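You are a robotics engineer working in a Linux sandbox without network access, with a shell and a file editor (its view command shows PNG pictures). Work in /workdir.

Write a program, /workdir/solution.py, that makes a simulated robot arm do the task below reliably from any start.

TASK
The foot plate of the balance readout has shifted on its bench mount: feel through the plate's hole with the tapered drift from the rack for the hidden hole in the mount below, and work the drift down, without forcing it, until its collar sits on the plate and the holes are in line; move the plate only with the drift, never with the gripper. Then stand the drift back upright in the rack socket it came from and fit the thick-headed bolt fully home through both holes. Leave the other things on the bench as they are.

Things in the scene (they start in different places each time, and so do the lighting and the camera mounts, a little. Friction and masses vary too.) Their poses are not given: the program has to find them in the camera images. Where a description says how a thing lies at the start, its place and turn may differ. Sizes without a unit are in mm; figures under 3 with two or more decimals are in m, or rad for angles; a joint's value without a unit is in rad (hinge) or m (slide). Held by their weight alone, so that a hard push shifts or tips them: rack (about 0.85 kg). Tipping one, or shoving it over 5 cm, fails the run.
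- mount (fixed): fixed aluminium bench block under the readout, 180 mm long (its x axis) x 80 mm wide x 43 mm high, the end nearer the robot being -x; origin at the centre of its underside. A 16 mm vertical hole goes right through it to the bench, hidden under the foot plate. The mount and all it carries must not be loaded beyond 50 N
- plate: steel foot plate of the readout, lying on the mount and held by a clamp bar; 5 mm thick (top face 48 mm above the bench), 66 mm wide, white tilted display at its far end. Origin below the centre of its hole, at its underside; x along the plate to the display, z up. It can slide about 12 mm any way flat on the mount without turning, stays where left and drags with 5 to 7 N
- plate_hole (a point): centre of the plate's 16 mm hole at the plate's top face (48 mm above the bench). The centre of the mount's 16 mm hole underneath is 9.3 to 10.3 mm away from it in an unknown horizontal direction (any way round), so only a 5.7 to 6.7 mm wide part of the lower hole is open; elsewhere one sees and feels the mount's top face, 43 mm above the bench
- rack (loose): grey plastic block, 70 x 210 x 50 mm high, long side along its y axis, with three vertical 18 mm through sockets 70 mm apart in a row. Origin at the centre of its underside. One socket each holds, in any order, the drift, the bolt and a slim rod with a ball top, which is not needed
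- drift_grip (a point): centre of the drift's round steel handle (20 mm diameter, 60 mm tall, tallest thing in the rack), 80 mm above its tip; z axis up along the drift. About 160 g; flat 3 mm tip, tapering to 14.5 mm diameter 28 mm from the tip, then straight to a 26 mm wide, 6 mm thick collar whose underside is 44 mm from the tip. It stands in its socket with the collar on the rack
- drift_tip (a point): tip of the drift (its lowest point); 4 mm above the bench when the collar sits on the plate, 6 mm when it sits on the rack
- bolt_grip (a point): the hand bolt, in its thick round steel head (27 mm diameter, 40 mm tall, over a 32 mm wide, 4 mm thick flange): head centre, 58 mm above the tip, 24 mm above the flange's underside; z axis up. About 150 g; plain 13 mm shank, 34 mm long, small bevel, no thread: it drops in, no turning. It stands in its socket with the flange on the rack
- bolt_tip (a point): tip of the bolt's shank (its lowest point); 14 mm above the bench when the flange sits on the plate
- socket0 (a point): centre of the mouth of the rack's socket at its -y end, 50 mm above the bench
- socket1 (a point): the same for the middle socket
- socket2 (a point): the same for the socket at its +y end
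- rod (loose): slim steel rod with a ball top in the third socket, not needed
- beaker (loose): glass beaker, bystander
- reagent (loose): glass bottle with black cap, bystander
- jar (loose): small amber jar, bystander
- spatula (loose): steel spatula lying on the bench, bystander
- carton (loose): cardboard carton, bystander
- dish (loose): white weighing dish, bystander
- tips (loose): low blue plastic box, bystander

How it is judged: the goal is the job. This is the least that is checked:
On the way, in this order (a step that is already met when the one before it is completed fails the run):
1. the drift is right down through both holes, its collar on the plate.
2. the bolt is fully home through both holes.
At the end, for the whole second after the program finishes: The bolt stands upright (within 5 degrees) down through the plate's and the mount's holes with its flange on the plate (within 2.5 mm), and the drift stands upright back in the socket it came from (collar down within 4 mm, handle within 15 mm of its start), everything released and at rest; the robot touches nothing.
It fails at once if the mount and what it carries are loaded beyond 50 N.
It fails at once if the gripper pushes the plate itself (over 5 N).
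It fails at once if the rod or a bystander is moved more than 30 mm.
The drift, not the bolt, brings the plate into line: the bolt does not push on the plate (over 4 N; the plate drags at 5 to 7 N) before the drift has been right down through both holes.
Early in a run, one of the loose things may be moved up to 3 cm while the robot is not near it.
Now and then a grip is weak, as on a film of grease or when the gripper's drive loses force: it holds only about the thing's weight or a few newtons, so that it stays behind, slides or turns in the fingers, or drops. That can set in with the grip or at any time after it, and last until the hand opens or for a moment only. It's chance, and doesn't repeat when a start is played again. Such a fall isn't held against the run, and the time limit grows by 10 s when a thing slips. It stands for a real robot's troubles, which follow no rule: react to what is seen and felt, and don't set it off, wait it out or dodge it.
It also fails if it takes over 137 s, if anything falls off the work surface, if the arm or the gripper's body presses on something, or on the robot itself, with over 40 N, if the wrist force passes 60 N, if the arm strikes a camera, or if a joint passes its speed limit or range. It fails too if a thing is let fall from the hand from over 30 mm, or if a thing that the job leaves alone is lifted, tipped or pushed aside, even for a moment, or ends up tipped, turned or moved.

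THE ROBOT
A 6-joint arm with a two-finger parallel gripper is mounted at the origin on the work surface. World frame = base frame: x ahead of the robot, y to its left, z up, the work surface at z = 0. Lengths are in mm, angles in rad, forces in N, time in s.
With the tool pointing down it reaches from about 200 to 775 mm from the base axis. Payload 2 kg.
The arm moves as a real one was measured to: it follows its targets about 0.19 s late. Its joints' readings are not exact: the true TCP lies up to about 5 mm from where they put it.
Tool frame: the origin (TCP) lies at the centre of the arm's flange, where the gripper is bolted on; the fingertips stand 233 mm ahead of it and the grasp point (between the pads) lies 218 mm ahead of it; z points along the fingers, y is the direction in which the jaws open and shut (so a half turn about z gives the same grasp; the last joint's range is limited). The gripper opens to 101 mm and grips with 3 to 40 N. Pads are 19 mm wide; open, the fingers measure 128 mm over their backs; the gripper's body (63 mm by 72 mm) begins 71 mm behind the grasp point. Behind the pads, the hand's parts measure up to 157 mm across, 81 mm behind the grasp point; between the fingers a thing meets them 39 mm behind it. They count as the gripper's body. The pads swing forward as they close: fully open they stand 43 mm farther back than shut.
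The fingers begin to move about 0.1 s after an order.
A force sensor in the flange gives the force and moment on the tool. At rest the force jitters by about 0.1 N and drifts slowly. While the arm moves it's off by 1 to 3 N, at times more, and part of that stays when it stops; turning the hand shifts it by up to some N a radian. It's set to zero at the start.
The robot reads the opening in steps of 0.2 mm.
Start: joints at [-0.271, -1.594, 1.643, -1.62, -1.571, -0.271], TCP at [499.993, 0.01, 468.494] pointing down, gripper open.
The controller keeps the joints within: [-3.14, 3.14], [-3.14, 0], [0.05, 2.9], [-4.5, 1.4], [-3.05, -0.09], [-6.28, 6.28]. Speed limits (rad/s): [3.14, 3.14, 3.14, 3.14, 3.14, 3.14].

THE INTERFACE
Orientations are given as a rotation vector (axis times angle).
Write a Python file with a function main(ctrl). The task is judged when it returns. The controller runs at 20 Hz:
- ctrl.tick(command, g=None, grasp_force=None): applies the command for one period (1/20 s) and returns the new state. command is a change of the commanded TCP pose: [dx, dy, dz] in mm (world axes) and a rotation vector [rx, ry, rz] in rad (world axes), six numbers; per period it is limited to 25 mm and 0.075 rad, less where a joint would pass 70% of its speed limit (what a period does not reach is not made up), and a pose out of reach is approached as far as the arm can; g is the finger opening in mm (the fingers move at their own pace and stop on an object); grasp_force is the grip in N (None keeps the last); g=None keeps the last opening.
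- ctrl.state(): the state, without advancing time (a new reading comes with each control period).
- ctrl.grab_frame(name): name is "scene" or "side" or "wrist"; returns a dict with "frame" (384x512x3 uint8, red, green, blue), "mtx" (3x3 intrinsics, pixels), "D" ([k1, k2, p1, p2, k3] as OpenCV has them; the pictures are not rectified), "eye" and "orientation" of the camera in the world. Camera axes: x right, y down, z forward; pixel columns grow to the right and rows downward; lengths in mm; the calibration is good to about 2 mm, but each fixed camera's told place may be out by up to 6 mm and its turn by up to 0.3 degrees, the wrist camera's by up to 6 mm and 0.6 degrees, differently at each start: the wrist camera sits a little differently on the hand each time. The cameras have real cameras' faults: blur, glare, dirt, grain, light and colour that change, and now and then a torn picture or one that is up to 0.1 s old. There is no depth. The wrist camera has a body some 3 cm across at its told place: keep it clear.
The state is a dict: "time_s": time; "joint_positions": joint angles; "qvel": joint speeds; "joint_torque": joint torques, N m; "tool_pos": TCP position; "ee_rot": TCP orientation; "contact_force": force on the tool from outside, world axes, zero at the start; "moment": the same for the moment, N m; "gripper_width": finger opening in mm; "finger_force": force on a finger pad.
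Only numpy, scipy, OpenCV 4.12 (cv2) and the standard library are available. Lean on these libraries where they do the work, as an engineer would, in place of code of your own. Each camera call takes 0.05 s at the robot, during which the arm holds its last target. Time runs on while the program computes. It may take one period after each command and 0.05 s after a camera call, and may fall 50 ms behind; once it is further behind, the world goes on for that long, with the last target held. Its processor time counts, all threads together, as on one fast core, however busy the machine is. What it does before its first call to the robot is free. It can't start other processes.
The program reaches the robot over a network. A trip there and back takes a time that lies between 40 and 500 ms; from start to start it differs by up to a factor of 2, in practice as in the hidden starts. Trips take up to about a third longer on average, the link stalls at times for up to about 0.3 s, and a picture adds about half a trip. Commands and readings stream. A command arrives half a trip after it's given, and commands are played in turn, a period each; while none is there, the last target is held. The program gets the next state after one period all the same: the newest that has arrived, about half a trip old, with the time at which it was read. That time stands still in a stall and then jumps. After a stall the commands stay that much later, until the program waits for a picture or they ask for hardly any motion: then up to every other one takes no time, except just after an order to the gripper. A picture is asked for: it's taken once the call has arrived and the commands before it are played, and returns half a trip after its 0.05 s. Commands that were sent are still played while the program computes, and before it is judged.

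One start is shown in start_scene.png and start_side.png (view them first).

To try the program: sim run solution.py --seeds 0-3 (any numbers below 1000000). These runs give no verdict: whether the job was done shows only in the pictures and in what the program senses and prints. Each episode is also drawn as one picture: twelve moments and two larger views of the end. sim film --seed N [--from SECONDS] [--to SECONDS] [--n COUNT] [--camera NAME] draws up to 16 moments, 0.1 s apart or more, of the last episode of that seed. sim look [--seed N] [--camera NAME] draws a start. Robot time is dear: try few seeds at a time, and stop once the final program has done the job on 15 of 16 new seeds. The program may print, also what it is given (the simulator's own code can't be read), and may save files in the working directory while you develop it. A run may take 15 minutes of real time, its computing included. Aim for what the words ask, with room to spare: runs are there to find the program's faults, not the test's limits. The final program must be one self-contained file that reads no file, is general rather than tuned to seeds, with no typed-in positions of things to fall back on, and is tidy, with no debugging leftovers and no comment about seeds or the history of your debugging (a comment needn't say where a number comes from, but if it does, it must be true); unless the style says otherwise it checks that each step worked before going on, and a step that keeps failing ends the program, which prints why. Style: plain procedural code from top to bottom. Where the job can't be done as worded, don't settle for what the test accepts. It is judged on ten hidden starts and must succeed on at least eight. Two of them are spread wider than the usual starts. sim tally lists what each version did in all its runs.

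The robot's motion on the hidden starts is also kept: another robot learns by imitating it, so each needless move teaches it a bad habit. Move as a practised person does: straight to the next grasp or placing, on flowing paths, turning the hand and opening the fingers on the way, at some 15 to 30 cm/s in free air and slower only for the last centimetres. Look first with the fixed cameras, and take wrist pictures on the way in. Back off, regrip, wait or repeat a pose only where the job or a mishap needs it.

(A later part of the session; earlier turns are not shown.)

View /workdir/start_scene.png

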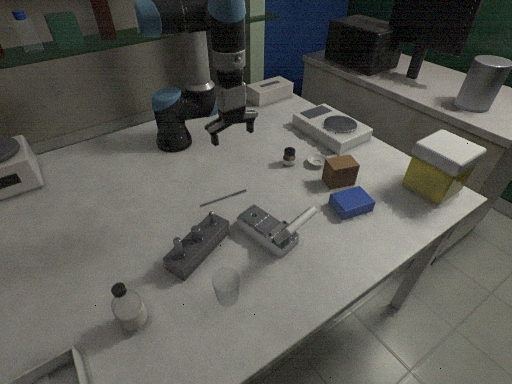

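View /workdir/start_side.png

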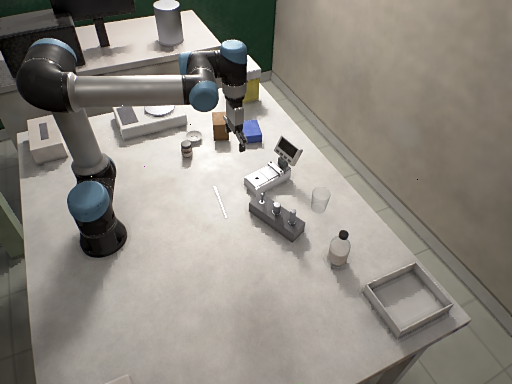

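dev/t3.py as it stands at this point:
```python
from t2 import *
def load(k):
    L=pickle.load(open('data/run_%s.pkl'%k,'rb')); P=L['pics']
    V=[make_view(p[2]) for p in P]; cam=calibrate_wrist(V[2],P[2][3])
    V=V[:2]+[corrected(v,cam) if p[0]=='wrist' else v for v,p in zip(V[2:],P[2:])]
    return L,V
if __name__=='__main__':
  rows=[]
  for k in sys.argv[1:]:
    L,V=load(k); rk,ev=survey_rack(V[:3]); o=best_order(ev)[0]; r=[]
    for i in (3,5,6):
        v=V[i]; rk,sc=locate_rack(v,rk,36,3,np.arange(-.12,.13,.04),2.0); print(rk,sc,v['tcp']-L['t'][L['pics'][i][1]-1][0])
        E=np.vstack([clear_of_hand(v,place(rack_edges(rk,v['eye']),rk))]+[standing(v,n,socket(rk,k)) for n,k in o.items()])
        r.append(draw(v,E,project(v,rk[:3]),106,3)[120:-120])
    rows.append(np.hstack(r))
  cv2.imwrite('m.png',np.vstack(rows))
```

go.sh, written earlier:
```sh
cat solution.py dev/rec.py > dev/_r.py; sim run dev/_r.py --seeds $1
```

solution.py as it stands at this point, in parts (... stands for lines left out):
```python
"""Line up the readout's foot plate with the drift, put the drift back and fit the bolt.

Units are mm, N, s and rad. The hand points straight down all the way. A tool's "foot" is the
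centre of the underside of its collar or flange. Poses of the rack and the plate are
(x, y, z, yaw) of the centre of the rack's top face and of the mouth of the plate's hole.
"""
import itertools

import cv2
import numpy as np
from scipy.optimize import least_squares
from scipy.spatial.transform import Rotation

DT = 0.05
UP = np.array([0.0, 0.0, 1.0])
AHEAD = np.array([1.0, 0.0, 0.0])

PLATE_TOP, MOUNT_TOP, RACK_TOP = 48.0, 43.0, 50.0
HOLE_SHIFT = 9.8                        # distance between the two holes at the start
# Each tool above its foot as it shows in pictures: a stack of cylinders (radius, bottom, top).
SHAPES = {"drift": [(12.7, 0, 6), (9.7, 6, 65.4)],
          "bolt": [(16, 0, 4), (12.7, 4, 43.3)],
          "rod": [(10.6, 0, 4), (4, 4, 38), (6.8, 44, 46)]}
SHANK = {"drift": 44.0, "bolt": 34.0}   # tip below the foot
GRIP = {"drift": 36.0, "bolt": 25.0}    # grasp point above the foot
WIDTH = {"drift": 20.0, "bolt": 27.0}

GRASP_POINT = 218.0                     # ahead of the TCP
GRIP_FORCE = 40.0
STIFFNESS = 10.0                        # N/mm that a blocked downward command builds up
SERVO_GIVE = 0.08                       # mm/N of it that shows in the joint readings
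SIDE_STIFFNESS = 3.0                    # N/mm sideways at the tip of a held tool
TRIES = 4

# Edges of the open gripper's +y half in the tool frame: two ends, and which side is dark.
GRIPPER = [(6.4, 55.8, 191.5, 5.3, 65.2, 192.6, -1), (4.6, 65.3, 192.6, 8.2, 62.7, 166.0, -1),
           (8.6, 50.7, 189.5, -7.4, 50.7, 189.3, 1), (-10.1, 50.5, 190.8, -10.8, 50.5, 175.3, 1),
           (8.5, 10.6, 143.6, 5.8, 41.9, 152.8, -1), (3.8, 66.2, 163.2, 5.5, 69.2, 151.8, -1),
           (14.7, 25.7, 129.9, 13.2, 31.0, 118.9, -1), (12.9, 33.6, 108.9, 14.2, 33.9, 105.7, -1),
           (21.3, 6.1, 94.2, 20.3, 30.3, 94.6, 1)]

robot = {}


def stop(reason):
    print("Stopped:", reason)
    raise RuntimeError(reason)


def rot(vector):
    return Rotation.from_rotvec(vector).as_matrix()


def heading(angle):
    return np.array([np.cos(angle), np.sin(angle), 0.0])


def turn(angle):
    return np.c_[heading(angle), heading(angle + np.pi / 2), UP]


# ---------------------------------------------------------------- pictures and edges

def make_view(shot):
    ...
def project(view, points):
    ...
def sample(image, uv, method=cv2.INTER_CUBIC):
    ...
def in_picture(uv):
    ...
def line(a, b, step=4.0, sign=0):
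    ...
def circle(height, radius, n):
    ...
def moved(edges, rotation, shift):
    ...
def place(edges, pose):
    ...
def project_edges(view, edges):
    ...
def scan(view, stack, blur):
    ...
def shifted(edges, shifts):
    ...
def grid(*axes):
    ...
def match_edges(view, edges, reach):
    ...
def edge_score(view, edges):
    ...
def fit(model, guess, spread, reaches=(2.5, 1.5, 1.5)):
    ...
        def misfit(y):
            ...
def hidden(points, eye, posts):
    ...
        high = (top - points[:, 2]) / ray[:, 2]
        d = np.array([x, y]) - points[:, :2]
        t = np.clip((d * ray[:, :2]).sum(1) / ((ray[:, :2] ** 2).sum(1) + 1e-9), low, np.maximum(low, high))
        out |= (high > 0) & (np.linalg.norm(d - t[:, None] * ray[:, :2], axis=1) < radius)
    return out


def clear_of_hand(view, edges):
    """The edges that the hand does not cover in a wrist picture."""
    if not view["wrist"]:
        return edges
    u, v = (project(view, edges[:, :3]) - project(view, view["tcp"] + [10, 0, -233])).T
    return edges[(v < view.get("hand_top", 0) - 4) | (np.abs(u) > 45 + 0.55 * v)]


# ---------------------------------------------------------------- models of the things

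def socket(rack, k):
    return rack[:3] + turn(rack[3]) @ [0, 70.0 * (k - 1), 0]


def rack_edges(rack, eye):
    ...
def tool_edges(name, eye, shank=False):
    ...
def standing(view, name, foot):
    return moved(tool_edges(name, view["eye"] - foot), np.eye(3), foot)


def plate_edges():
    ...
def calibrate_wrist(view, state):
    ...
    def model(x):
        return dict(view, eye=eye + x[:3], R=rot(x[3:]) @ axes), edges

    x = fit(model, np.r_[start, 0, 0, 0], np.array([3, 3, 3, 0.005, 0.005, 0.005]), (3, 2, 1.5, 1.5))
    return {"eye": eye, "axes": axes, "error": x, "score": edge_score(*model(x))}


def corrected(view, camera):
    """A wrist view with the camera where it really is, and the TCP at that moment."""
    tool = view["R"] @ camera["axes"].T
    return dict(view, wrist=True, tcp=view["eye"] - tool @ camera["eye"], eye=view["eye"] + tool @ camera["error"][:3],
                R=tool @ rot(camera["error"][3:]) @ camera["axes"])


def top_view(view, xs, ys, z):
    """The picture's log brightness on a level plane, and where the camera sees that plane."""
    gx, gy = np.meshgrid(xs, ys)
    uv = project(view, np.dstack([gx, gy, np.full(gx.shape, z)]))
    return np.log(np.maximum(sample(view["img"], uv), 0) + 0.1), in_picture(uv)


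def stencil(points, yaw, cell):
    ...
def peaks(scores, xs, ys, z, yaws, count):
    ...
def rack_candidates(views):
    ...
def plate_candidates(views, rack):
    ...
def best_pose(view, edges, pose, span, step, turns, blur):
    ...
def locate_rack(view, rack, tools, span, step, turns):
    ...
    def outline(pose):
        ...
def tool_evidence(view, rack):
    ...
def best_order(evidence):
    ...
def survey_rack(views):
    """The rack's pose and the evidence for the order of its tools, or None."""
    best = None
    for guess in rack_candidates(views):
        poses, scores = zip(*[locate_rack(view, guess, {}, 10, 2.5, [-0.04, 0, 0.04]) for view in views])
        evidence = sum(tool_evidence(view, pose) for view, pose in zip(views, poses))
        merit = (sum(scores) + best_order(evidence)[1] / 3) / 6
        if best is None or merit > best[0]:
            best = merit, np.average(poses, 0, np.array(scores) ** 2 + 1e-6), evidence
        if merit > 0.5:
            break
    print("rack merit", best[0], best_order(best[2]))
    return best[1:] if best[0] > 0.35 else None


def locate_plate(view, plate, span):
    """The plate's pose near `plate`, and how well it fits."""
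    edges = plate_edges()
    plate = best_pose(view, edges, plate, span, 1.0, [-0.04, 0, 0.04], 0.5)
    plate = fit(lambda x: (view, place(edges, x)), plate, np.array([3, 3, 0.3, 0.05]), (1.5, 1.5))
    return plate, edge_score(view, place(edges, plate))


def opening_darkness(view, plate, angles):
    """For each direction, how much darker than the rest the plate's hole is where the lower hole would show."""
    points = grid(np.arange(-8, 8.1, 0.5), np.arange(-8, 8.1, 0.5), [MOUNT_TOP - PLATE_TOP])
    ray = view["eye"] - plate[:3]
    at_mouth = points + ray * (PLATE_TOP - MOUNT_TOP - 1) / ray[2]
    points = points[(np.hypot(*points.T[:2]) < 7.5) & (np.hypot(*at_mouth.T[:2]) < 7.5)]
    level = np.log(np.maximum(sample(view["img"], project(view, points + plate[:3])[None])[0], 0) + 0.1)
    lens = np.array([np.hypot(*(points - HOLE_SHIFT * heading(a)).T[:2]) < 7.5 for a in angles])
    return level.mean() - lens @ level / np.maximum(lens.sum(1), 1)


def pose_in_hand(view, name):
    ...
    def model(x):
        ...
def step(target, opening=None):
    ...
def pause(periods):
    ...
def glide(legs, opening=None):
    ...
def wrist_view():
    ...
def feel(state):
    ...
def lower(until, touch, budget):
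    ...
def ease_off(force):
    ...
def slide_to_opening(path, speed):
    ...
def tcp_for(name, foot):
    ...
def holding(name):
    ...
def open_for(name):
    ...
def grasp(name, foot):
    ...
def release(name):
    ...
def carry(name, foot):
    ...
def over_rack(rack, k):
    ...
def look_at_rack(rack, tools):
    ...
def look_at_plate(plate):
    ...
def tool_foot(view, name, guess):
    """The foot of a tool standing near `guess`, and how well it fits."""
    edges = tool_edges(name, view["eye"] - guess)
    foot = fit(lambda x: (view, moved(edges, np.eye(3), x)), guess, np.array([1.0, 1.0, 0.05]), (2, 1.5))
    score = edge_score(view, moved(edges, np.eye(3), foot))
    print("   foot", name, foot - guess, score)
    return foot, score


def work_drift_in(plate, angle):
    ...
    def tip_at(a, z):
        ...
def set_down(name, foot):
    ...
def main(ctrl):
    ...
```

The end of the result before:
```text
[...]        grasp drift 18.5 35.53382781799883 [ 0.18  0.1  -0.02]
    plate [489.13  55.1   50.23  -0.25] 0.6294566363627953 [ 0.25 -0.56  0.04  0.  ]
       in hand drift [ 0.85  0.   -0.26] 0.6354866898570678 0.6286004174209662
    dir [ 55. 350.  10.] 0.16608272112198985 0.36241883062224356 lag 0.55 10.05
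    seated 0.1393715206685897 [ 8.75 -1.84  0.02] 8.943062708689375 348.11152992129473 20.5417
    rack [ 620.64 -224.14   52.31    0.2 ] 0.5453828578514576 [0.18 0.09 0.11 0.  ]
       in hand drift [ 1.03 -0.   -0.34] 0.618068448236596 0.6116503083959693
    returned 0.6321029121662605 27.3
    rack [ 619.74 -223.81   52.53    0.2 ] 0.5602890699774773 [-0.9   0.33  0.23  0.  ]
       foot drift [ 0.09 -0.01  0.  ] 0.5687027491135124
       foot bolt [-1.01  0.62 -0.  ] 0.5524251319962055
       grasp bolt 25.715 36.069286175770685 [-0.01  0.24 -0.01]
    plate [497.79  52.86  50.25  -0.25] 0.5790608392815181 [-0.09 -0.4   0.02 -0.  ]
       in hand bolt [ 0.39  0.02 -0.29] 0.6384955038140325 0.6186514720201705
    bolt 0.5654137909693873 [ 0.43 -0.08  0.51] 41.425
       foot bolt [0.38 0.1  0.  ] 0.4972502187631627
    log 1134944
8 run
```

```bash
cd /workdir; cat > dev/t5.py <<'E'
from t3 import *
import io,contextlib
ims=[]
for fn in sorted(glob.glob('data/run_*.pkl')):
    k=fn[9:-4]; L,V=load(k)
    c=np.array([t[0] for t in L['t']]); p=np.array([t[2]['tool_pos'] for t in L['t']]); f=np.array([t[2]['contact_force'][2] for t in L['t']])
    out=[]
    for a,b in ((4,5),(5,6),(7,8)):
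        if b>=len(V): continue
        i0,i1=L['pics'][a][1],L['pics'][b][1]; j=i0+f[i0:i1].argmax(); w=np.arange(j-12,j+1); m=f[w]>np.median(f[j-25:j-12])+2
        base=np.median(f[j-25:j-12]); sl=np.polyfit(f[w][m],p[w,2][m],1) if m.sum()>2 else [np.nan]*2
        z0=np.polyval(sl,base); out+=[f[j],(f[j]-base)/(z0-c[i0:i1,2].min()-.15),sl[0]*100]
    with contextlib.redirect_stdout(io.StringIO()):
        rk,ev=survey_rack(V[:3]); o=best_order(ev)[0]; rk,_=locate_rack(V[3],rk,o,12,1.5,[-.03,0,.03])
        pl,_=locate_plate(V[2],plate_candidates(V[:3],rk)[0],7); pl[2]=rk[2]-2; pl,_=locate_plate(V[4],pl,7)
        ab=[tool_foot(V[5],n,socket(rk,o['drift']))[1] for n in ('drift','bolt')]+[tool_foot(V[4],n,pl[:3])[1] for n in ('drift','bolt')]
    i0,i1=L['pics'][4][1],L['pics'][5][1]; j=i0+c[i0:i1,2].argmin(); d=c[j,:2]-pl[:2]; true=np.arctan2(d[1],d[0])
    A=np.radians(np.arange(0,360,3)); dk=opening_darkness(V[4],pl,A)
    es=[]
    for a in A:
        e=circle(-5.5,8.3,80); e[:,:3]+=HOLE_SHIFT*heading(a); ray=V[4]['eye']-pl[:3]; e=e[np.hypot(*(e[:,:3]+ray*5/ray[2]).T[:2])<7.3]; e[:,6]=1; e[:,:3]+=pl[:3]
        es.append(scan(V[4],e[None],0.3)[0])
    es=np.array(es); w=lambda x:round((np.degrees(A[x.argmax()]-true)+180)%360-180)
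    print(k,np.round(np.hypot(*pl[:2])),np.array(out).round(1),'absent',np.array(ab),'dir',w(dk),w(es),w(dk/dk.max()+es),dk.max().round(2))
    im=draw(V[4],np.c_[[pl[:3]-5*UP+5*heading(true)]],project(V[4],pl[:3]),12,10); ims.append(im)
    if len(V)>8: last=V
cv2.imwrite('m.png',np.vstack([np.hstack(ims[:5]),np.hstack(ims[5:10])]))
E
python3 dev/t5.py
```

View /workdir/m.png

```text
1123759 601.0 [27.8  9.6 -2.3 19.9 10.2 -2.1 18.9  9.6 -2.6] absent [0.28 0.14 0.22 0.23] dir 7 4 4 0.44
1131432 575.0 [31.8 11.  -2.1 14.5  9.3 -2. ] absent [0.29 0.2  0.26 0.21] dir -3 6 0 0.46
1133375 640.0 [28.6  9.8 -2.3 16.9  8.8 -2.2 16.8  8.7 -2.5] absent [0.31 0.23 0.23 0.22] dir -13 -7 -7 0.83
1134634 643.0 [24.8  8.  -2.5 16.6  8.6 -2.4 16.7  8.9 -2.5] absent [0.32 0.14 0.26 0.15] dir 19 25 25 0.58
1134944 492.0 [31.  10.5 -2.2 15.9  8.5 -2.4 22.4 11.7 -2.1] absent [0.31 0.2  0.22 0.18] dir 6 3 3 0.36
1137872 587.0 [32.6 11.  -2.1 18.1  9.6 -2.2 19.4  9.9 -2.4] absent [0.34 0.21 0.25 0.19] dir -1 11 5 0.79
1138978 493.0 [31.8 10.8 -2.2 21.7 11.6 -1.9 22.2 12.2 -2.1] absent [0.28 0.15 0.19 0.1 ] dir -28 -19 -19 0.56
1146633 637.0 [24.4  8.  -2.6 20.5 10.8 -1.9 15.9  8.5 -2.5] absent [0.35 0.19 0.27 0.11] dir 24 9 21 0.59
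1149965 566.0 [29.7 10.5 -2.1 15.6  8.7 -2.4 19.7 10.4 -2.2] absent [0.38 0.2  0.23 0.14] dir 6 15 15 0.57
1150142 617.0 [25.5  8.5 -2.4 23.8 12.3 -1.7 19.8 10.4 -2.4] absent [0.31 0.12 0.21 0.17] dir 9 9 9 0.2
1163422 529.0 [35.9 12.5 -2.  19.3 10.4 -1.9 21.6 11.6 -2.1] absent [0.3  0.2  0.21 0.14] dir -27 -15 -15 0.73
```

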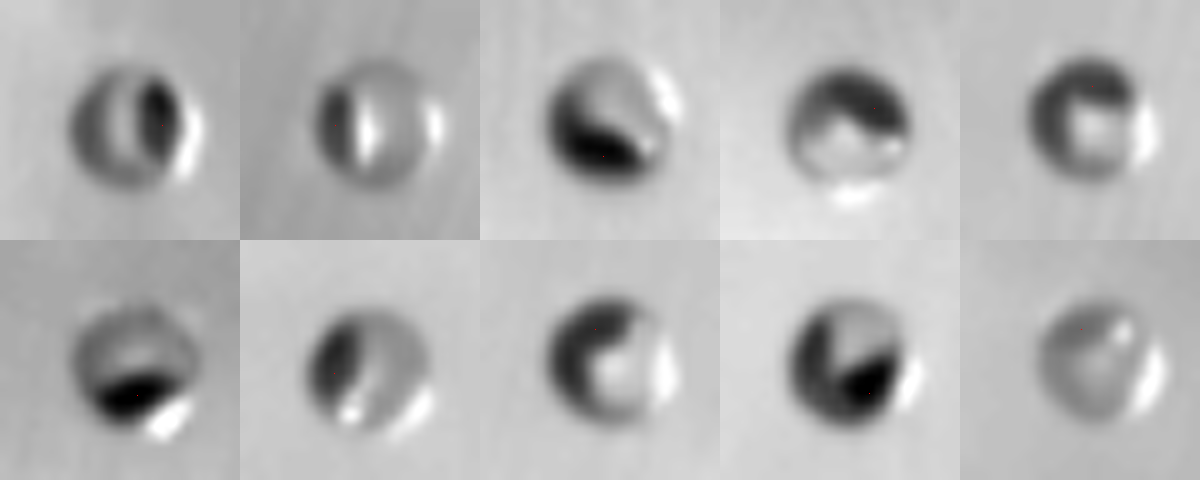

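```bash
cd /workdir; cp solution.py dev/v1.py; python3 - <<'E'
s=open('solution.py').read()
head=s[:s.index("def opening_darkness")]
head=head.replace('''Units are mm, N, s and rad. The hand points straight down all the way. A tool's "foot" is the
centre of the underside of its collar or flange. Poses of the rack and the plate are
(x, y, z, yaw) of the centre of the rack's top face and of the mouth of the plate's hole.
''','''Units are mm, N, s and rad. The hand's place is that of its grasp point, and its "swing" is its
rotation away from pointing straight down. A tool's "foot" is the centre of the underside of its
collar or flange. The poses of the rack and of the plate are (x, y, z, yaw) of the centre of the
rack's top face and of the mouth of the plate's hole.
''')
head=head.replace('''AHEAD = np.array([1.0, 0.0, 0.0])
''','''AHEAD = np.array([1.0, 0.0, 0.0])
LEVEL = np.eye(3)
HAND_DOWN = np.diag([1.0, -1.0, -1.0])  # the tool frame with no swing
''')
a=head.index("GRASP_POINT ="); b=head.index("# Edges of the open")
head=head[:a]+'''SEEN = {"drift": 0.42, "bolt": 0.34}    # edge score from which the tool counts as seen

GRASP_POINT = 218.0                     # ahead of the TCP
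FINGERTIP = 15.0                        # ahead of the grasp point
GRIP_FORCE = 40.0
SERVO_GIVE = 0.075                      # mm/N by which a blocked arm reads short of its command
HAND_GIVE = 0.022                       # mm/N by which it reads past the point of touch
SIDE_STIFFNESS = 3.0                    # N/mm sideways at the tip of a held tool
MAX_PUSH = 20.0
CRUISE = 165.0                          # mean speed in free air
TRIES = 4

'''+head[b:]
head=head.replace('''robot = {}


def stop(reason):
    print("Stopped:", reason)
    raise RuntimeError(reason)
''','''robot = {}   # the link, the last state and command, the camera's mounting, how the tool is held
bench = {}   # what is known of the things on the bench
''')
a=head.index("def clear_of_hand"); b=head.index("# ---------------------------------------------------------------- models")
head=head[:a]+'''def clear_of_hand(view, edges):
    """The edges that the hand does not cover in a wrist picture."""
    if not view["wrist"]:
        return edges
    fingertips = view["hand"] + view["swing"] @ [10, 0, -FINGERTIP]
    u, v = (project(view, edges[:, :3]) - project(view, fingertips)).T
    return edges[(v < -4) | (np.abs(u) > 45 + 0.55 * v)]


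'''+head[b:]
a=head.index("def corrected"); b=head.index("def top_view")
head=head[:a]+'''def corrected(view, camera):
    """A wrist view with the camera where it really is, and the hand's pose at that moment."""
    tool = view["R"] @ camera["axes"].T
    return dict(view, wrist=True, eye=view["eye"] + tool @ camera["error"][:3],
                R=tool @ rot(camera["error"][3:]) @ camera["axes"],
                hand=view["eye"] + tool @ (GRASP_POINT * UP - camera["eye"]), swing=tool @ HAND_DOWN)


'''+head[b:]
head=head.replace('''    print("rack merit", best[0], best_order(best[2]))
''','')
head=head.replace("np.eye(3), foot)","LEVEL, foot)")
tail='''def opening_direction(view, plate):
    """Towards where the lower hole seems to show in the plate's hole: a dark patch with a curved rim."""
    ray = view["eye"] - plate[:3]
    depth = PLATE_TOP - MOUNT_TOP

    def showing(points):
        at_mouth = points + ray * (depth - 1) / ray[2]
        return (np.hypot(*points.T[:2]) < 7.5) & (np.hypot(*at_mouth.T[:2]) < 7.5)

    floor = grid(np.arange(-8, 8.1, 0.5), np.arange(-8, 8.1, 0.5), [-depth])
    floor = floor[showing(floor)]
    level = np.log(np.maximum(sample(view["img"], project(view, floor + plate[:3])[None])[0], 0) + 0.1)
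    angles = np.radians(np.arange(0, 360, 5))
    dark, rim = [], []
    for angle in angles:
        centre = HOLE_SHIFT * heading(angle)
        dark.append(level.mean() - level[np.hypot(*(floor - centre).T[:2]) < 7.5].mean())
        arc = moved(circle(-depth - 0.5, 8.3, 80), LEVEL, centre)
        arc[:, 6] = 1
        rim.append(scan(view, moved(arc[showing(arc[:, :3])], LEVEL, plate[:3])[None], 0.3)[0])
    return angles[np.argmax(np.array(dark) / max(max(dark), 0.1) + rim)]


def locate_standing(view, name, guess, span):
    """The foot of a tool standing within `span` of `guess`, and whether it is seen there."""
    edges = clear_of_hand(view, standing(view, name, guess))
    axis = np.arange(-span, span + 0.1, 1.0)
    shifts = grid(axis, axis, [0])
    shift = shifts[scan(view, shifted(edges, shifts), 0.5).argmax()]
    shift = fit(lambda x: (view, moved(edges, LEVEL, x)), shift, np.array([1, 1, 0.05]), (1.5, 1.5))
    score = edge_score(view, moved(edges, LEVEL, shift))
    print("   standing", name, shift, round(score, 2))  #DEV
    return guess + shift, score > SEEN[name]


def slip_in_hand(view, name, tilts):
    """How far the held tool has slid down and tilted since its hold was last known."""
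    swing, foot, tilt = view["swing"], robot["foot"], robot["tilt"]
    eye = (view["eye"] - view["hand"] - swing @ foot) @ swing @ pitch(tilt)
    edges = moved(tool_edges(name, eye, shank=True), pitch(tilt), foot)
    axis = pitch(tilt) @ UP

    def model(x):
        pivot = swing @ pitch(x[1])
        return view, moved(edges, pivot, view["hand"] + pivot @ (x[2] * np.cross([0, 1, 0], axis) - x[0] * axis))

    spread = np.array([1.5, 0.01, 0.5])
    still = fit(model, np.zeros(3), spread, (1.5,))
    slides = np.arange(6 - foot @ -axis + FINGERTIP, SHAPES[name][-1][2] + 10 - foot @ -axis, 1.5)
    poses = grid(slides, tilts, [0])
    slipped = fit(model, poses[scan(view, np.array([model(x)[1] for x in poses]), 0.5).argmax()], spread, (1.5,))
    scores = [edge_score(*model(x)) for x in (still, slipped)]
    print("   in hand", name, still, slipped, np.array(scores))  #DEV
    best = slipped if scores[1] > max(scores[0] + 0.06, 0.45) else still
    return best[0] * (abs(best[0]) > 2.5), best[1] * (abs(best[1]) > 0.04)


# ---------------------------------------------------------------- moving and feeling

def step(place=None, swing=None, opening=None):
    """One control period towards a pose of the hand."""
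    place = robot["place"] if place is None else np.array(place, float)
    swing = robot["swing"] if swing is None else swing
    move = place - robot["place"] + GRASP_POINT * (swing - robot["swing"]) @ UP
    spin = Rotation.from_matrix(swing @ robot["swing"].T).as_rotvec()
    state = robot["ctrl"].tick(np.r_[move, spin], opening, None if opening is None else GRIP_FORCE)
    robot.update(place=place, swing=swing, state=state, read=state["tool_pos"] + GRASP_POINT * rot(state["ee_rot"]) @ UP)


def pause(seconds):
    for _ in range(round(seconds / DT)):
        step()


def holding(name):
    """Whether the fingers are closed on the tool."""
    return abs(robot["state"]["gripper_width"] - WIDTH[name]) < 4.5 and robot["closed"]


def leg(target, speed=CRUISE, blend=0.0, swing=None):
    """A stretch of a glide; the next one sets off `blend` mm before this one ends."""
    return np.array(target, float), speed, blend, swing


def glide(legs, opening=None, load=None):
    """Flow through the legs. If the tool `load` is lost on the way, brake and return False."""
    u = np.linspace(0, 1, 201)
    ease = u ** 3 * (10 - 15 * u + 6 * u * u)
    here, facing, begin, plan = robot["place"], robot["swing"], 0.0, []
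    for target, speed, blend, swing in legs:
        swing = facing if swing is None else swing
        spin = Rotation.from_matrix(swing @ facing.T).as_rotvec()
        length = np.linalg.norm(target - here)
        duration = max(length / speed, 0.35 + 0.04 * np.sqrt(length), np.linalg.norm(spin) / 0.6)
        plan.append((target - here, spin, begin, duration))
        if length > 1e-3 or spin.any():
            begin += duration * np.interp(1 - blend / (length + 1e-3), ease, u)
        here, facing = target, swing
    start, start_swing, end = robot["place"], robot["swing"], max(p[2] + p[3] for p in plan)
    t, rate, path, lags = 0.0, 1.0, [], []
    while t < end and rate > 0:
        t += rate * DT
        place, swing = start, start_swing
        for move, spin, begin, duration in plan:
            share = np.interp((t - begin) / duration, u, ease)
            place, swing = place + share * move, rot(share * spin) @ swing
        step(place, swing, None if path else opening)
        path.append(place)
        if np.linalg.norm(robot["read"] - start) > 15:
            lags.append(len(path) - 1 - np.linalg.norm(path - robot["read"], axis=1).argmin())
        if load and not holding(load):
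            rate -= 0.125
    if len(lags) > 10:
        robot["lag"] = max(DT * np.median(lags), 0.25)
    return not load or holding(load)


def clear_height(a, b):
    """The height that clears everything on the way from a to b: the tools, or the readout's display."""
    display = grid([125, 150, 180], np.arange(-60, 61, 20), [0]) @ turn(bench["plate"][3]).T + bench["plate"][:3]
    gap = np.linalg.norm(np.linspace(a, b, 40)[:, None, :2] - display[:, :2], axis=2).min()
    return 130.0 if gap > 50 else 185.0


def travel(end, below, swing=LEVEL, opening=None, load=None):
    """Go to `end` over everything on the bench, with something reaching `below` the grasp point."""
    here = robot["place"]
    height = clear_height(here, end) + below
    legs = [leg([*end[:2], max(height, end[2])], CRUISE, 45, swing)]
    if here[2] < height - 3:
        legs.insert(0, leg([*here[:2], height], 130, 45 if load else 12))
    if end[2] < height:
        legs.append(leg(end, 120))
    return glide(legs, opening, load)


def wrist_view():
    """A wrist picture, taken once the arm has caught up with its command."""
    for _ in range(TRIES):
        pause(0.3)
        view = corrected(make_view(robot["ctrl"].grab_frame("wrist")), robot["camera"])
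        step()
        if np.linalg.norm(view["hand"] - robot["place"]) < 3:
            return view
    raise RuntimeError("the arm does not reach its target")


def zero_force():
    robot["zero"] = robot["state"]["contact_force"][2], np.array(robot["state"]["moment"])


def feel():
    """The upward force on the held tool, and the sideways force on it as the moment tells it."""
    state = robot["state"]
    moment = (state["moment"] - robot["zero"][1]) * (robot["swing"][2, 2] > 0.98)
    lever = (state["tool_pos"][2] - PLATE_TOP) / 1000
    return state["contact_force"][2] - robot["zero"][0], np.array([-moment[1], moment[0], 0]) / lever


def lower(name, face, stages):
    """Lower the held tool, yielding sideways, until it stops on something or the stages end.

    A stage is (height of the foot over `face` at which it ends, lead, wedging). The readings come
    late, so the command runs at most `lead` mm ahead of them: that bounds the force of a dead stop.
    A stop shows as a steep rise of the force; while wedging, only as a force over MAX_PUSH.
    """
    seat = face - (robot["swing"] @ robot["foot"])[2]
    bottom = max(seat + stages[-1][0], face + FINGERTIP + 3)
    speed, pressed, history = 0.0, 0, [(np.inf, max(feel()[0], 0.0))]
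    for _ in range(round(25 / DT)):
        push, side = feel()
        read, place = robot["read"], robot["place"]
        lead = next((s for s in stages if place[2] - seat > s[0]), stages[-1])[1]
        wedging = next((s for s in stages if read[2] - seat > s[0]), stages[-1])[2]
        ahead = read[2] - place[2] - SERVO_GIVE * max(push, 0)
        rise = push - np.median([force for z, force in history if z > read[2] + 0.6][-3:])
        history.append((read[2], push))
        pressed = pressed + 1 if push > MAX_PUSH or (rise > 4 and not wedging) else 0
        if pressed >= 4 or read[2] < bottom + 0.5 or not holding(name):
            return
        speed += 0.5 * (lead / robot["lag"] - speed)
        move = -UP * max(min(speed * DT, lead - ahead, place[2] - bottom), 0) * (not pressed)
        size = np.linalg.norm(side)
        if size > 0.8 and read[2] - seat < SHANK[name]:
            short = (read - place) @ side / size + (size - 0.5) / SIDE_STIFFNESS
            move = move + side / size * np.clip(0.3 * short, 0, 0.3)
        step(place + move)


def press(force):
    """After a stop, set the height at which the tool presses with about `force`; returns the height of touch."""
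    touch = robot["read"][2] + HAND_GIVE * feel()[0]
    target = [*robot["place"][:2], touch - (SERVO_GIVE + HAND_GIVE) * force]
    for place in np.linspace(robot["place"], target, 4)[1:]:
        step(place)
    return touch


def slide_along(path):
    """Slide the lightly pressed tip along a path (rows of x, y); the index at which it sinks, or None."""
    pause(robot["lag"])
    pressed = feel()[0]
    length = np.r_[0, np.cumsum(np.linalg.norm(np.diff(path, axis=0), axis=1))]
    marks = np.arange(0, length[-1] + 6 * robot["lag"], 6 * DT)
    sunk = []
    for i in np.interp(marks, length, np.arange(len(path))).astype(int):
        step([*path[i], robot["place"][2]])
        push, side = feel()
        if push < min(0.35 * pressed, 2.5) or np.linalg.norm(side) > 5.5:
            sunk.append(np.linalg.norm(path[:i + 1] - robot["read"][:2], axis=1).argmin())
            if len(sunk) >= 3:
                return sunk[0]
        else:
            sunk = []
    return None


# ---------------------------------------------------------------- looking on the way in

def spot(name, site):
    """Where the tool's foot is when it stands in the "rack" or in the "plate"."""
    return socket(bench["rack"], bench["order"][name]) if site == "rack" else bench["hole"]


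def look_at_rack(missing=None):
    """A wrist picture of the rack, which may have been moved; its pose is brought up to date."""
    tools = {name: k for name, k in bench["order"].items() if name != missing}
    for _ in range(TRIES):
        view = wrist_view()
        rack, score = locate_rack(view, bench["rack"], tools, 9, 1.5, [-0.025, 0, 0.025])
        far, far_score = locate_rack(view, bench["rack"], tools, 39, 3, np.arange(-0.15, 0.16, 0.05))
        if far_score > score + 0.02:
            rack, score = far, far_score
        print("rack", rack, round(score, 2), rack - bench["rack"], robot["state"]["time_s"])  #DEV
        if score > 0.38:
            bench["rack"] = rack
            return view
    raise RuntimeError("the rack does not show in the wrist picture")


def look_at_plate():
    """A wrist picture of the plate's hole; the plate's pose is brought up to date."""
    for _ in range(TRIES):
        view = wrist_view()
        plate, score = locate_plate(view, np.r_[bench["hole"], bench["plate"][3]], 7)
        print("plate", plate, round(score, 2), plate[:3] - bench["hole"], robot["state"]["time_s"])  #DEV
        if score > 0.33:
            bench["plate"] = plate
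            if not bench["felt"] or np.linalg.norm(plate[:2] - bench["hole"][:2]) > 3:
                bench["hole"] = plate[:3]
            return view
    raise RuntimeError("the plate does not show in the wrist picture")


def look_for(name, site):
    """Hover with open fingers just short of the tool's site; the picture if the tool stands there, else None."""
    foot = spot(name, site)
    travel(foot + (81 + FINGERTIP) * UP - 20 * AHEAD, FINGERTIP, opening=open_for(name))
    for _ in range(2):
        view = look_at_rack() if site == "rack" else wrist_view()
        foot, seen = locate_standing(view, name, spot(name, site), 2 if site == "rack" else 7)
        if seen:
            if site == "plate" and not bench["felt"]:
                bench["hole"] = foot
            return view
    return None


def check_hold(view, name, tilts):
    """Bring the tool's place in the fingers up to date from a picture."""
    slide, tilt = slip_in_hand(view, name, tilts)
    robot["foot"] = pitch(tilt) @ (robot["foot"] - slide * pitch(robot["tilt"]) @ UP)
    robot["tilt"] += tilt
    if slide or tilt:
        robot["slipped"] = True
        print(f"The {name} has slid {slide:.0f} mm and turned {np.degrees(tilt):.0f} degrees in the fingers.")


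# ---------------------------------------------------------------- handling the tools

def open_for(name):
    robot["closed"] = False
    return WIDTH[name] + 22


def close_on(name):
    """Close the fingers; whether they hold the tool firmly."""
    step(opening=WIDTH[name] - 12)
    robot.update(closed=True, slipped=False)
    firm = 0
    for _ in range(round((robot["lag"] + 1.2) / DT)):
        step()
        firm = firm + 1 if robot["state"]["finger_force"] > 0.6 * GRIP_FORCE else 0
        if firm >= 2:
            return holding(name)
    return False


def release(name):
    step(opening=open_for(name))
    for _ in range(round(3 / DT)):
        step()
        if robot["state"]["gripper_width"] > WIDTH[name] + 4:
            return
    raise RuntimeError("the fingers do not open")


def grasp(name, foot):
    """From the hover, come down round the standing tool and grip it."""
    target = foot + GRIP[name] * UP
    glide([leg([*target[:2], robot["place"][2] - 8], 120, 12), leg(target, 100)])
    pause(0.1)
    robot.update(foot=-GRIP[name] * UP, tilt=0.0)
    for _ in range(2):
        if close_on(name):
            return True
        print(f"The grip on the {name} is not firm.")
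        release(name)
    return False


def upright():
    """The swing at which the held tool is upright."""
    return pitch(-robot["tilt"])


def hand_for(foot):
    """The hand's place when the held tool is upright with its foot there."""
    return foot - upright() @ robot["foot"]


def feel_round_hole(centre, angle, touch):
    """The drift's tip is on the mount: slide it round inside the plate's hole, and leave it over the opening."""
    angles = angle + np.radians(np.arange(0, 440, 2))
    path = hand_for(centre)[:2] + 4.5 * np.c_[np.cos(angles), np.sin(angles)]
    i = slide_along(path)
    print("   felt", i)  #DEV
    i = 0 if i is None else min(i + (17 if i else 0), len(path) - 1)
    glide([leg([*path[i], touch + 0.4], 20)])
    return angles[i]


def feel_for_mouth(touch):
    """The tip is on the rim of a hole: slide it in a widening spiral, and leave it over the hole."""
    angles = np.linspace(0, 6 * np.pi, 300)
    path = robot["place"][:2] + (0.24 * angles * [np.cos(angles), np.sin(angles)]).T
    i = slide_along(path)
    print("   spiral", i)  #DEV
    glide([leg([*path[i or 0], touch + 0.4], 20)])


def insert(name, site, view):
    """From the hover, put the held tool down into its hole; whether its collar has come to sit."""
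    foot, tip = spot(name, site), SHANK[name]
    seating = (-16, 1.2, False)
    aligning = name == "drift" and site == "plate"
    if aligning:
        angle = opening_direction(view, bench["plate"])
        print("dir", np.degrees(angle), robot["lag"])  #DEV
        entry = foot + 4.5 * heading(angle) + (tip + 1.5) * UP
        stages = [(tip - 8.5, 2.2, False), (8, 2.8, True), (1.5, 2.8, False), seating]
    elif name == "drift":
        entry = foot + 2.5 * UP
        stages = [seating]
    else:
        entry = foot + (tip + 1.5) * UP
        stages = [(tip - 8.5, 2.2, False), (2, 9, False), seating]
    over = np.r_[entry[:2], foot[2] + tip + 14]
    if not glide([leg(hand_for(over), 120, 22, upright()), leg(hand_for(entry), 70)], load=name):
        return False
    bench["site"][name] = site
    for _ in range(TRIES + 1):
        lower(name, foot[2], stages)
        if not holding(name):
            return False
        height = robot["read"][2] + HAND_GIVE * feel()[0] - hand_for(foot)[2]
        print("   stop at", round(height, 2), round(feel()[0], 1), robot["state"]["time_s"])  #DEV
        if abs(height) < 2.5 and feel()[0] > 3:
            press(0.5)
            return True
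        touch = press(6)
        check_hold(wrist_view(), name, [0])
        height = touch - hand_for(foot)[2]
        if height < 3.5:
            press(0.5)
            return True
        if height < tip - 9:
            glide([leg([*robot["place"][:2], touch + 2], 20)])
        elif aligning:
            angle = feel_round_hole(foot, angle, touch)
        else:
            feel_for_mouth(touch)
        pause(robot["lag"])
    raise RuntimeError(f"the {name} does not go down into the {site}")


def deliver(name, site):
    """Carry the held tool to a site and put it in; False if it is lost on the way."""
    hover = (42 if site == "plate" else 70) + SHANK[name]
    end = hand_for(spot(name, site) + hover * UP - (45 if site == "plate" else 25) * AHEAD)
    if not travel(end, SHANK[name] - (upright() @ robot["foot"])[2], upright(), load=name):
        return False
    view = look_at_plate() if site == "plate" else look_at_rack(missing=name)
    if not holding(name):
        return False
    zero_force()
    check_hold(view, name, np.radians(np.arange(-24, 25, 2)))
    return insert(name, site, view)


def bring(name, goal, also_standing=None):
    """Take the tool from where it is and seat it at the goal, taking it again if it is lost."""
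    for _ in range(TRIES + 1):
        if not holding(name):
            site = bench["site"][name]
            view = look_for(name, site)
            if view is None:
                raise RuntimeError(f"the {name} has fallen")
            if site == goal:
                return
            if also_standing and not locate_standing(view, also_standing, spot(also_standing, "rack"), 3)[1]:
                raise RuntimeError(f"the {also_standing} does not stand in its socket")
            if not grasp(name, spot(name, site)):
                continue
        if deliver(name, goal):
            return
        print(f"The {name} has slipped out of the fingers.")
    raise RuntimeError(f"the {name} could not be brought to the {goal}")


# ---------------------------------------------------------------- the job

def survey():
    """From the start pose, find the rack, the order of its tools and the plate."""
    for _ in range(TRIES):
        views = [make_view(robot["ctrl"].grab_frame(name)) for name in ("scene", "side", "wrist")]
        robot["camera"] = calibrate_wrist(views[2], robot["state"])
        views[2] = corrected(views[2], robot["camera"])
        found = survey_rack(views)
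        if found is None or robot["camera"]["score"] < 0.5:
            continue
        rack, evidence = found
        order, _, lead = best_order(evidence)
        plate, score = locate_plate(views[2], plate_candidates(views, rack)[0], 7)
        print("survey", rack, order, round(lead, 2), plate, round(score, 2), round(robot["camera"]["score"], 2))  #DEV
        if lead > 0.3 and score > 0.35:
            bench.update(rack=rack, order=order, plate=plate, hole=plate[:3], felt=False, site={"drift": "rack", "bolt": "rack"})
            return
    raise RuntimeError("the rack, its tools or the plate cannot be made out")


def do_job():
    survey()
    bring("drift", "plate")
    old = bench["hole"]  #DEV
    if holding("drift"):
        bench["hole"] = robot["place"] + robot["swing"] @ robot["foot"]
        bench["felt"] = not robot["slipped"]
        if robot["slipped"] or robot["state"]["finger_force"] < 0.6 * GRIP_FORCE:
            release("drift")
    d = bench["hole"] - old; print("seated", d, np.hypot(*d[:2]), np.degrees(np.arctan2(d[1], d[0])) % 360)  #DEV
    bring("drift", "rack")
    release("drift")
    bring("bolt", "plate", also_standing="drift")
    print("bolt", robot["place"] + robot["foot"] - bench["hole"])  #DEV
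    release("bolt")
    glide([leg([*robot["place"][:2], bench["hole"][2] + 65 + FINGERTIP], 120)])
    if not any(locate_standing(wrist_view(), "bolt", bench["hole"], 2)[1] for _ in range(2)):
        raise RuntimeError("the bolt is not seen standing in the plate")


def main(ctrl):
    np.set_printoptions(precision=2, suppress=True, linewidth=200)  #DEV
    state = ctrl.state()
    place = state["tool_pos"] - GRASP_POINT * UP
    robot.update(ctrl=ctrl, state=state, place=place, read=place, swing=LEVEL, lag=0.7, closed=False)
    try:
        do_job()
        print("Done: the bolt is home and the drift is back in its socket.")
    except RuntimeError as reason:
        print(f"Stopped: {reason}.")
'''
head=head.replace('''def turn(angle):''','''def pitch(angle):
    return rot([0, angle, 0])


def turn(angle):''')
head=head.replace('''WIDTH = {"drift": 20.0, "bolt": 27.0}

SEEN''','''WIDTH = {"drift": 20.0, "bolt": 27.0}
SEEN''')
tail=tail.replace('''            bench["rack"] = rack
''','''            bench["rack"] = rack
            if not bench["felt"]:
                bench["hole"][2] = rack[2] + PLATE_TOP - RACK_TOP
''').replace('hole=plate[:3], felt','hole=plate[:3].copy(), felt').replace('bench["hole"] = plate[:3]\n','bench["hole"] = plate[:3].copy()\n')
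open('solution.py','w').write(head+tail)
E
sh dev/go.sh 11-14 | grep -v "drawn"
```

```text
seed 11: ran (53.13 s, 1.12 s of it while the program computed)
  peaks (forces smoothed over 0.04 s; joint_speed as a share of its limit): {'wrist_N': 19.9, 'joint_speed': 0.23}
  printed:
    survey [ 383.86 -317.6    49.79   -0.43] {'drift': 2, 'bolt': 1, 'rod': 0} 1.3 [521.46 202.46  48.03  -0.34] 0.67 0.84
    rack [ 382.79 -319.08   51.3    -0.45] 0.57 [-1.07 -1.48  1.51 -0.01] 4.7583
       standing drift [-0.57  0.69 -0.  ] 0.54
    plate [519.09 202.28  49.45  -0.34] 0.71 [-2.37 -0.18  0.15] 10.9083
       in hand drift [ 0.84 -0.   -0.24] [ 0.33  0.01 -0.05] [0.66 0.65]
    dir 230.0 0.55
       stop at 0.62 12.4 23.9167
    seated [-7.71 -4.87  0.57] 9.12355571586942 212.2708756333223
    rack [ 382.73 -319.45   50.97   -0.45] 0.63 [-0.07 -0.37 -0.33 -0.  ] 28.3917
       in hand drift [ 0.71 -0.   -0.16] [ 0.9  -0.01 -0.17] [0.64 0.64]
       stop at 1.01 9.6 31.8167
    rack [ 383.24 -319.54   50.99   -0.45] 0.58 [ 0.52 -0.09  0.03  0.  ] 34.6167
       standing bolt [-0.43  0.59 -0.  ] 0.58
       standing drift [-0.39  0.41 -0.  ] 0.62
    plate [512.19 197.94  50.07  -0.34] 0.69 [0.81 0.53 0.05] 41.1667
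       in hand bolt [-0.48  0.01 -0.23] [-0.77  0.02  0.02] [0.63 0.64]
       stop at -0.32 8.1 49.2083
    bolt [-0.26 -0.03 -0.37]
       standing bolt [ 1.52 -0.36  0.  ] 0.46
    Done: the bolt is home and the drift is back in its socket.
    log 1126169
seed 12: ran (46.68 s, 1.3 s of it while the program computed)
  peaks (forces smoothed over 0.04 s; joint_speed as a share of its limit): {'wrist_N': 18.53, 'joint_speed': 0.23}
  printed:
    survey [ 407.5  -223.15   49.81   -0.4 ] {'drift': 0, 'bolt': 1, 'rod': 2} 1.39 [488.67  74.61  47.97  -0.23] 0.59 0.73
    rack [ 407.05 -227.74   50.18   -0.42] 0.62 [-0.45 -4.59  0.37 -0.01] 4.7583
       standing drift [-0.04 -0.09 -0.  ] 0.67
    plate [488.02  73.9   48.15  -0.24] 0.68 [-0.64 -0.7  -0.03] 10.225
       in hand drift [-0.06 -0.01 -0.  ] [-0.2  -0.01 -0.09] [0.54 0.54]
    dir 305.0 0.5
       stop at 0.6 13.1 21.65
    seated [ 3.15 -8.34  0.55] 8.915514475310465 290.6658547124591
    rack [ 406.84 -227.45   49.85   -0.42] 0.6 [-0.21  0.28 -0.33 -0.  ] 25.4833
       in hand drift [ 0.03 -0.01  0.11] [ 0.26 -0.01  0.09] [0.6  0.61]
       stop at 0.98 9.6 28.6083
    rack [ 406.41 -227.42   50.2    -0.42] 0.62 [-0.43  0.03  0.36  0.  ] 31.1917
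       standing bolt [ 0.17 -0.14 -0.  ] 0.63
       standing drift [-0.16  0.82  0.  ] 0.61
    plate [491.32  65.93  48.66  -0.24] 0.66 [ 0.15  0.37 -0.05] 36.275
       in hand bolt [-0.2  -0.   -0.29] [-1.64  0.07  0.11] [0.56 0.52]
       stop at 0.12 9.4 43.075
    bolt [-0.28  0.04  0.07]
       standing bolt [0.77 0.28 0.  ] 0.48
    Done: the bolt is home and the drift is back in its socket.
    log 1137332
seed 13: ran (56.52 s, 1.18 s of it while the program computed)
  peaks (forces smoothed over 0.04 s; joint_speed as a share of its limit): {'wrist_N': 18.94, 'joint_speed': 0.18}
  printed:
    survey [ 526.38 -259.18   50.07    0.06] {'drift': 1, 'bolt': 2, 'rod': 0} 1.19 [564.5   47.63  47.99  -0.18] 0.68 0.83
    rack [ 527.04 -262.03   51.7     0.05] 0.63 [ 0.67 -2.84  1.63 -0.01] 5.3583
       standing drift [-0.75 -0.12  0.  ] 0.53
    plate [562.94  47.9   49.77  -0.18] 0.65 [-1.55  0.27  0.08] 11.0167
       in hand drift [ 0.38 -0.   -0.31] [ 0.38 -0.   -0.31] [0.64 0.64]
    dir 195.0 0.65
       stop at 0.39 10.3 26.8917
    seated [-8.95 -2.07  0.34] 9.189836909701413 193.0270859279281
    rack [ 527.28 -262.1    52.08    0.05] 0.66 [ 0.24 -0.07  0.39 -0.  ] 30.575
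       in hand drift [ 0.21 -0.   -0.19] [ 0.21 -0.   -0.19] [0.64 0.64]
       stop at 0.25 6.6 34.9083
    rack [ 526.34 -261.98   51.72    0.05] 0.64 [-0.94  0.12 -0.37  0.  ] 38.025
       standing bolt [-0.66  0.73 -0.  ] 0.59
       standing drift [-0.38 -0.17 -0.  ] 0.63
    plate [554.13  46.    50.17  -0.18] 0.69 [0.14 0.17 0.05] 43.3417
       in hand bolt [ 0.16  0.01 -0.43] [ 0.26  0.01 -0.47] [0.62 0.61]
       stop at 0.06 6.4 52.1333
    bolt [-0.28  0.06  0.01]
       standing bolt [ 0.62 -0.25  0.  ] 0.49
    Done: the bolt is home and the drift is back in its socket.
    log 1156502
seed 14: ran (46.43 s, 1.15 s of it while the program computed)
  peaks (forces smoothed over 0.04 s; joint_speed as a share of its limit): {'wrist_N': 19.59, 'joint_speed': 0.21}
  printed:
    survey [ 608.74 -228.09   50.11    0.03] {'drift': 0, 'bolt': 2, 'rod': 1} 1.29 [490.71 -22.26  48.02   0.24] 0.6 0.83
    rack [ 610.1  -231.26   52.27    0.01] 0.6 [ 1.36 -3.17  2.16 -0.02] 4.5083
       standing drift [-0.24 -0.18  0.  ] 0.59
    plate [491.14 -22.98  50.18   0.23] 0.67 [ 0.42 -0.72 -0.09] 9.7917
       in hand drift [ 0.43 -0.   -0.1 ] [ 0.43 -0.   -0.1 ] [0.62 0.62]
    dir 55.0 0.5
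       stop at 0.03 13.6 21.925
    seated [ 2.5   8.22 -0.02] 8.58964916045011 73.06284523137974
    rack [ 610.2  -231.01   52.13    0.01] 0.58 [ 0.11  0.25 -0.14  0.  ] 25.3333
       in hand drift [ 0.62 -0.   -0.2 ] [ 0.89 -0.   -0.29] [0.62 0.64]
       stop at 0.68 7.4 28.4833
    rack [ 608.78 -230.96   51.95    0.02] 0.59 [-1.43  0.05 -0.18  0.  ] 31.2333
       standing bolt [ 0.53  0.07 -0.  ] 0.55
       standing drift [0.01 0.26 0.  ] 0.57
    plate [493.77 -16.12  50.12   0.24] 0.71 [ 0.13 -1.36 -0.03] 35.8583
       in hand bolt [-0.12  0.01 -0.35] [-0.09  0.01 -0.31] [0.6 0.6]
       stop at -0.11 10.0 42.7667
    bolt [-0.4   0.17 -0.16]
       standing bolt [ 1.13 -0.12  0.  ] 0.5
    Done: the bolt is home and the drift is back in its socket.
    log 1150207
4 run
```

```bash
cd /workdir; cat > dev/fault.py <<'E'

import types as _ty2
_main2=main
_od=opening_direction
if 'wrongdir' in FAULT: opening_direction=lambda v,p:_od(v,p)+FAULT['wrongdir']
_ins=insert
def insert(name,site,view):
    if name=='bolt' and 'boltoff' in FAULT: bench['hole']=bench['hole']+FAULT.pop('boltoff')
    return _ins(name,site,view)
def main(ctrl):
    S={'grip':0,'n':0,'g':None,'closed':False}
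    def tick(c,g=None,f=None):
        if g is not None:
            S['g']=g; cl=g<18
            if cl and not S['closed']: S['grip']+=1; S['n']=0
            S['closed']=cl
        S['n']+=1
        if S['closed']:
            for grip,t0,t1,kind in FAULT.get('grip',[]):
                if grip==S['grip']:
                    if S['n']==t0:
                        print('## fault',kind,ctrl.state()['time_s'])
                        if kind=='weak': g,f=S['g'],3
                        else: g=kind
                    if S['n']==t1: g,f=S['g'],40
        return ctrl.tick(c,g,f)
    _main2(_ty2.SimpleNamespace(tick=tick,grab_frame=ctrl.grab_frame,state=ctrl.state))
E
cat > dev/gf.sh <<'E'
(cat solution.py; echo "FAULT=$2"; cat dev/fault.py dev/rec.py) > dev/_f$1.py; sim run dev/_f$1.py --seeds $1 | grep -v "^1 run"
E
sh dev/gf.sh 15 "{'wrongdir':2.6,'boltoff':[2.5,-3,0]}"; sh dev/gf.sh 16 "{'grip':[(1,40,9999,'weak'),(3,40,9999,'weak')]}"; sh dev/gf.sh 17 "{'grip':[(1,20,45,24),(2,345,352,24)]}"
```

```text
seed 15: ran (59.43 s, 1.17 s of it while the program computed)
  peaks (forces smoothed over 0.04 s; joint_speed as a share of its limit): {'wrist_N': 14.93, 'joint_speed': 0.18}
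  printed:
    survey [ 470.81 -292.31   50.06    0.05] {'drift': 0, 'bolt': 2, 'rod': 1} 1.38 [655.68  41.63  47.96  -0.33] 0.7 0.79
    rack [ 471.2  -295.05   52.1     0.04] 0.59 [ 0.39 -2.73  2.04 -0.01] 4.9417
       standing drift [-0.15 -0.2   0.  ] 0.58
    plate [655.21  42.58  50.01  -0.33] 0.66 [-0.47  0.95 -0.09] 10.9083
       in hand drift [ 0.88 -0.    0.16] [ 1.13 -0.    0.11] [0.58 0.58]
    dir 168.96902673401405 0.5
       stop at 39.21 9.7 14.3917
       in hand drift [0.98 0.   0.03] [ 1.25 -0.    0.01] [0.48 0.48]
       felt 78
       stop at 0.8 11.3 28.6417
    seated [8.08 1.01 0.75] 8.143591385975009 7.09005036267766
    rack [ 471.04 -294.87   52.26    0.04] 0.6 [-0.16  0.17  0.16 -0.  ] 32.95
       in hand drift [ 0.95 -0.    0.19] [ 1.36 -0.    0.07] [0.6 0.6]
       stop at 0.46 10.6 36.6333
    rack [ 469.97 -294.89   51.93    0.04] 0.63 [-1.07 -0.02 -0.33  0.  ] 39.425
       standing bolt [-0.32  0.58 -0.  ] 0.6
       standing drift [-0.09 -0.04  0.  ] 0.63
    plate [662.47  43.01  50.69  -0.33] 0.67 [-0.82 -0.58 -0.07] 44.5583
       in hand bolt [0.22 0.01 0.03] [ 0.61  0.01 -0.13] [0.56 0.56]
       stop at 33.13 7.9 46.9417
       in hand bolt [ 0.43 -0.    0.1 ] [ 0.78 -0.   -0.01] [0.53 0.53]
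       spiral 57
       stop at 0.01 7.8 55.675
    bolt [-1.71  2.36 -0.04]
       standing bolt [0.05 2.23 0.  ] 0.49
    Done: the bolt is home and the drift is back in its socket.
    log 1133393
seed 15 drawn, picture: /workdir/pics/film_40_15.png
seed 16: ran (56.57 s, 1.5 s of it while the program computed)
  peaks (forces smoothed over 0.04 s; joint_speed as a share of its limit): {'wrist_N': 11.47, 'joint_speed': 0.17}
  printed:
    survey [ 641.34 -207.9    50.2     0.12] {'drift': 0, 'bolt': 1, 'rod': 2} 1.24 [583.07 119.92  48.05  -0.11] 0.63 0.76
    rack [ 637.83 -210.18   52.13    0.11] 0.54 [-3.51 -2.28  1.93 -0.02] 5.1833
       standing drift [-0.26 -0.22  0.  ] 0.61
    ## fault weak 8.2417
    plate [582.04 120.36  50.1   -0.12] 0.61 [-1.04  0.43 -0.04] 10.8833
       in hand drift [ 1.72 -0.    0.01] [ 2.02 -0.    0.02] [0.56 0.57]
    dir 29.999999999999996 0.65
       stop at 2.5 9.2 23.825
       in hand drift [ 0.95 -0.01 -0.17] [ 0.94 -0.01  0.23] [0.49 0.51]
    seated [4.4  4.97 2.34] 6.638587032998523 48.52862777864865
       standing drift [-1.01 -0.2  -0.  ] 0.51
    rack [ 637.8  -209.47   51.43    0.11] 0.5 [-0.03  0.71 -0.7   0.  ] 33.0083
       in hand drift [ 2.01 -0.01 -0.05] [ 2.88 -0.04 -0.07] [0.54 0.6 ]
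    The drift has slid 3 mm and turned -2 degrees in the fingers.
       stop at 0.64 7.3 36.6
    rack [ 637.05 -209.76   51.58    0.11] 0.53 [-0.76 -0.29  0.15  0.  ] 39.325
       standing bolt [ 0.23 -0.36  0.  ] 0.57
       standing drift [-0.    0.43  0.  ] 0.52
    ## fault weak 42.5333
    plate [589.25 125.08  52.52  -0.12] 0.68 [ 2.82 -0.25  0.09] 45.0833
       in hand bolt [ 0.89  0.01 -0.14] [ 1.28  0.01 -0.19] [0.56 0.56]
       stop at -0.17 6.0 52.725
    bolt [ 1.32  0.21 -0.22]
       standing bolt [2.33 1.05 0.  ] 0.56
    Done: the bolt is home and the drift is back in its socket.
    log 1155824
seed 16 drawn, picture: /workdir/pics/film_41_16.png
seed 17: ran (66.13 s, 1.45 s of it while the program computed)
  peaks (forces smoothed over 0.04 s; joint_speed as a share of its limit): {'wrist_N': 16.89, 'joint_speed': 0.18}
  printed:
    survey [ 557.03 -268.11   50.01   -0.01] {'drift': 2, 'bolt': 0, 'rod': 1} 1.04 [573.53 -40.32  48.03  -0.1 ] 0.56 0.84
    rack [ 555.07 -270.34   51.85   -0.03] 0.66 [-1.97 -2.23  1.84 -0.01] 4.55
       standing drift [-1.12  0.33 -0.  ] 0.62
    ## fault 24 6.6583
    plate [574.56 -40.41  49.83  -0.11] 0.64 [ 1.03 -0.09 -0.02] 9.2083
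    The drift has slipped out of the fingers.
    rack [ 555.09 -270.42   51.95   -0.02] 0.65 [ 0.03 -0.08  0.1   0.  ] 11.1417
       standing drift [-1.66  0.23 -0.  ] 0.59
    plate [574.7  -40.44  49.96  -0.11] 0.65 [ 0.14 -0.03  0.01] 15.7833
       in hand drift [ 0.72 -0.   -0.45] [ 0.5  -0.   -0.38] [0.68 0.68]
    dir 260.0 0.6000000000000001
       stop at 0.39 7.5 29.2917
    seated [-1.59 -8.52  0.34] 8.672192389869824 259.41669653110546
    ## fault 24 30.2417
    rack [ 555.03 -270.46   51.89   -0.03] 0.68 [-0.06 -0.04 -0.05 -0.  ] 32.175
    The drift has slipped out of the fingers.
       standing drift [ 0.35 -1.16  0.  ] 0.58
    rack [ 555.06 -270.49   51.93   -0.03] 0.68 [ 0.03 -0.03  0.04 -0.  ] 38.6833
       in hand drift [ 0.59 -0.   -0.19] [ 0.59 -0.   -0.19] [0.63 0.63]
       stop at 1.06 7.3 42.275
    rack [ 555.96 -270.26   50.9    -0.02] 0.59 [ 0.9   0.23 -1.03  0.  ] 45.2417
       standing bolt [-1.07  0.31 -0.  ] 0.63
       standing drift [-0.81 -0.01 -0.  ] 0.61
    The grip on the bolt is not firm.
    plate [572.17 -51.49  50.33  -0.11] 0.66 [-0.93 -2.53  0.02] 53.025
       in hand bolt [-0.25  0.01 -0.33] [-0.37  0.01 -0.28] [0.69 0.68]
       stop at -1.31 7.0 62.0417
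    bolt [-0.2  -0.41 -1.36]
       standing bolt [ 1.98 -0.3   0.  ] 0.44
    Done: the bolt is home and the drift is back in its socket.
    log 1144363
seed 17 drawn, picture: /workdir/pics/film_42_17.png
```

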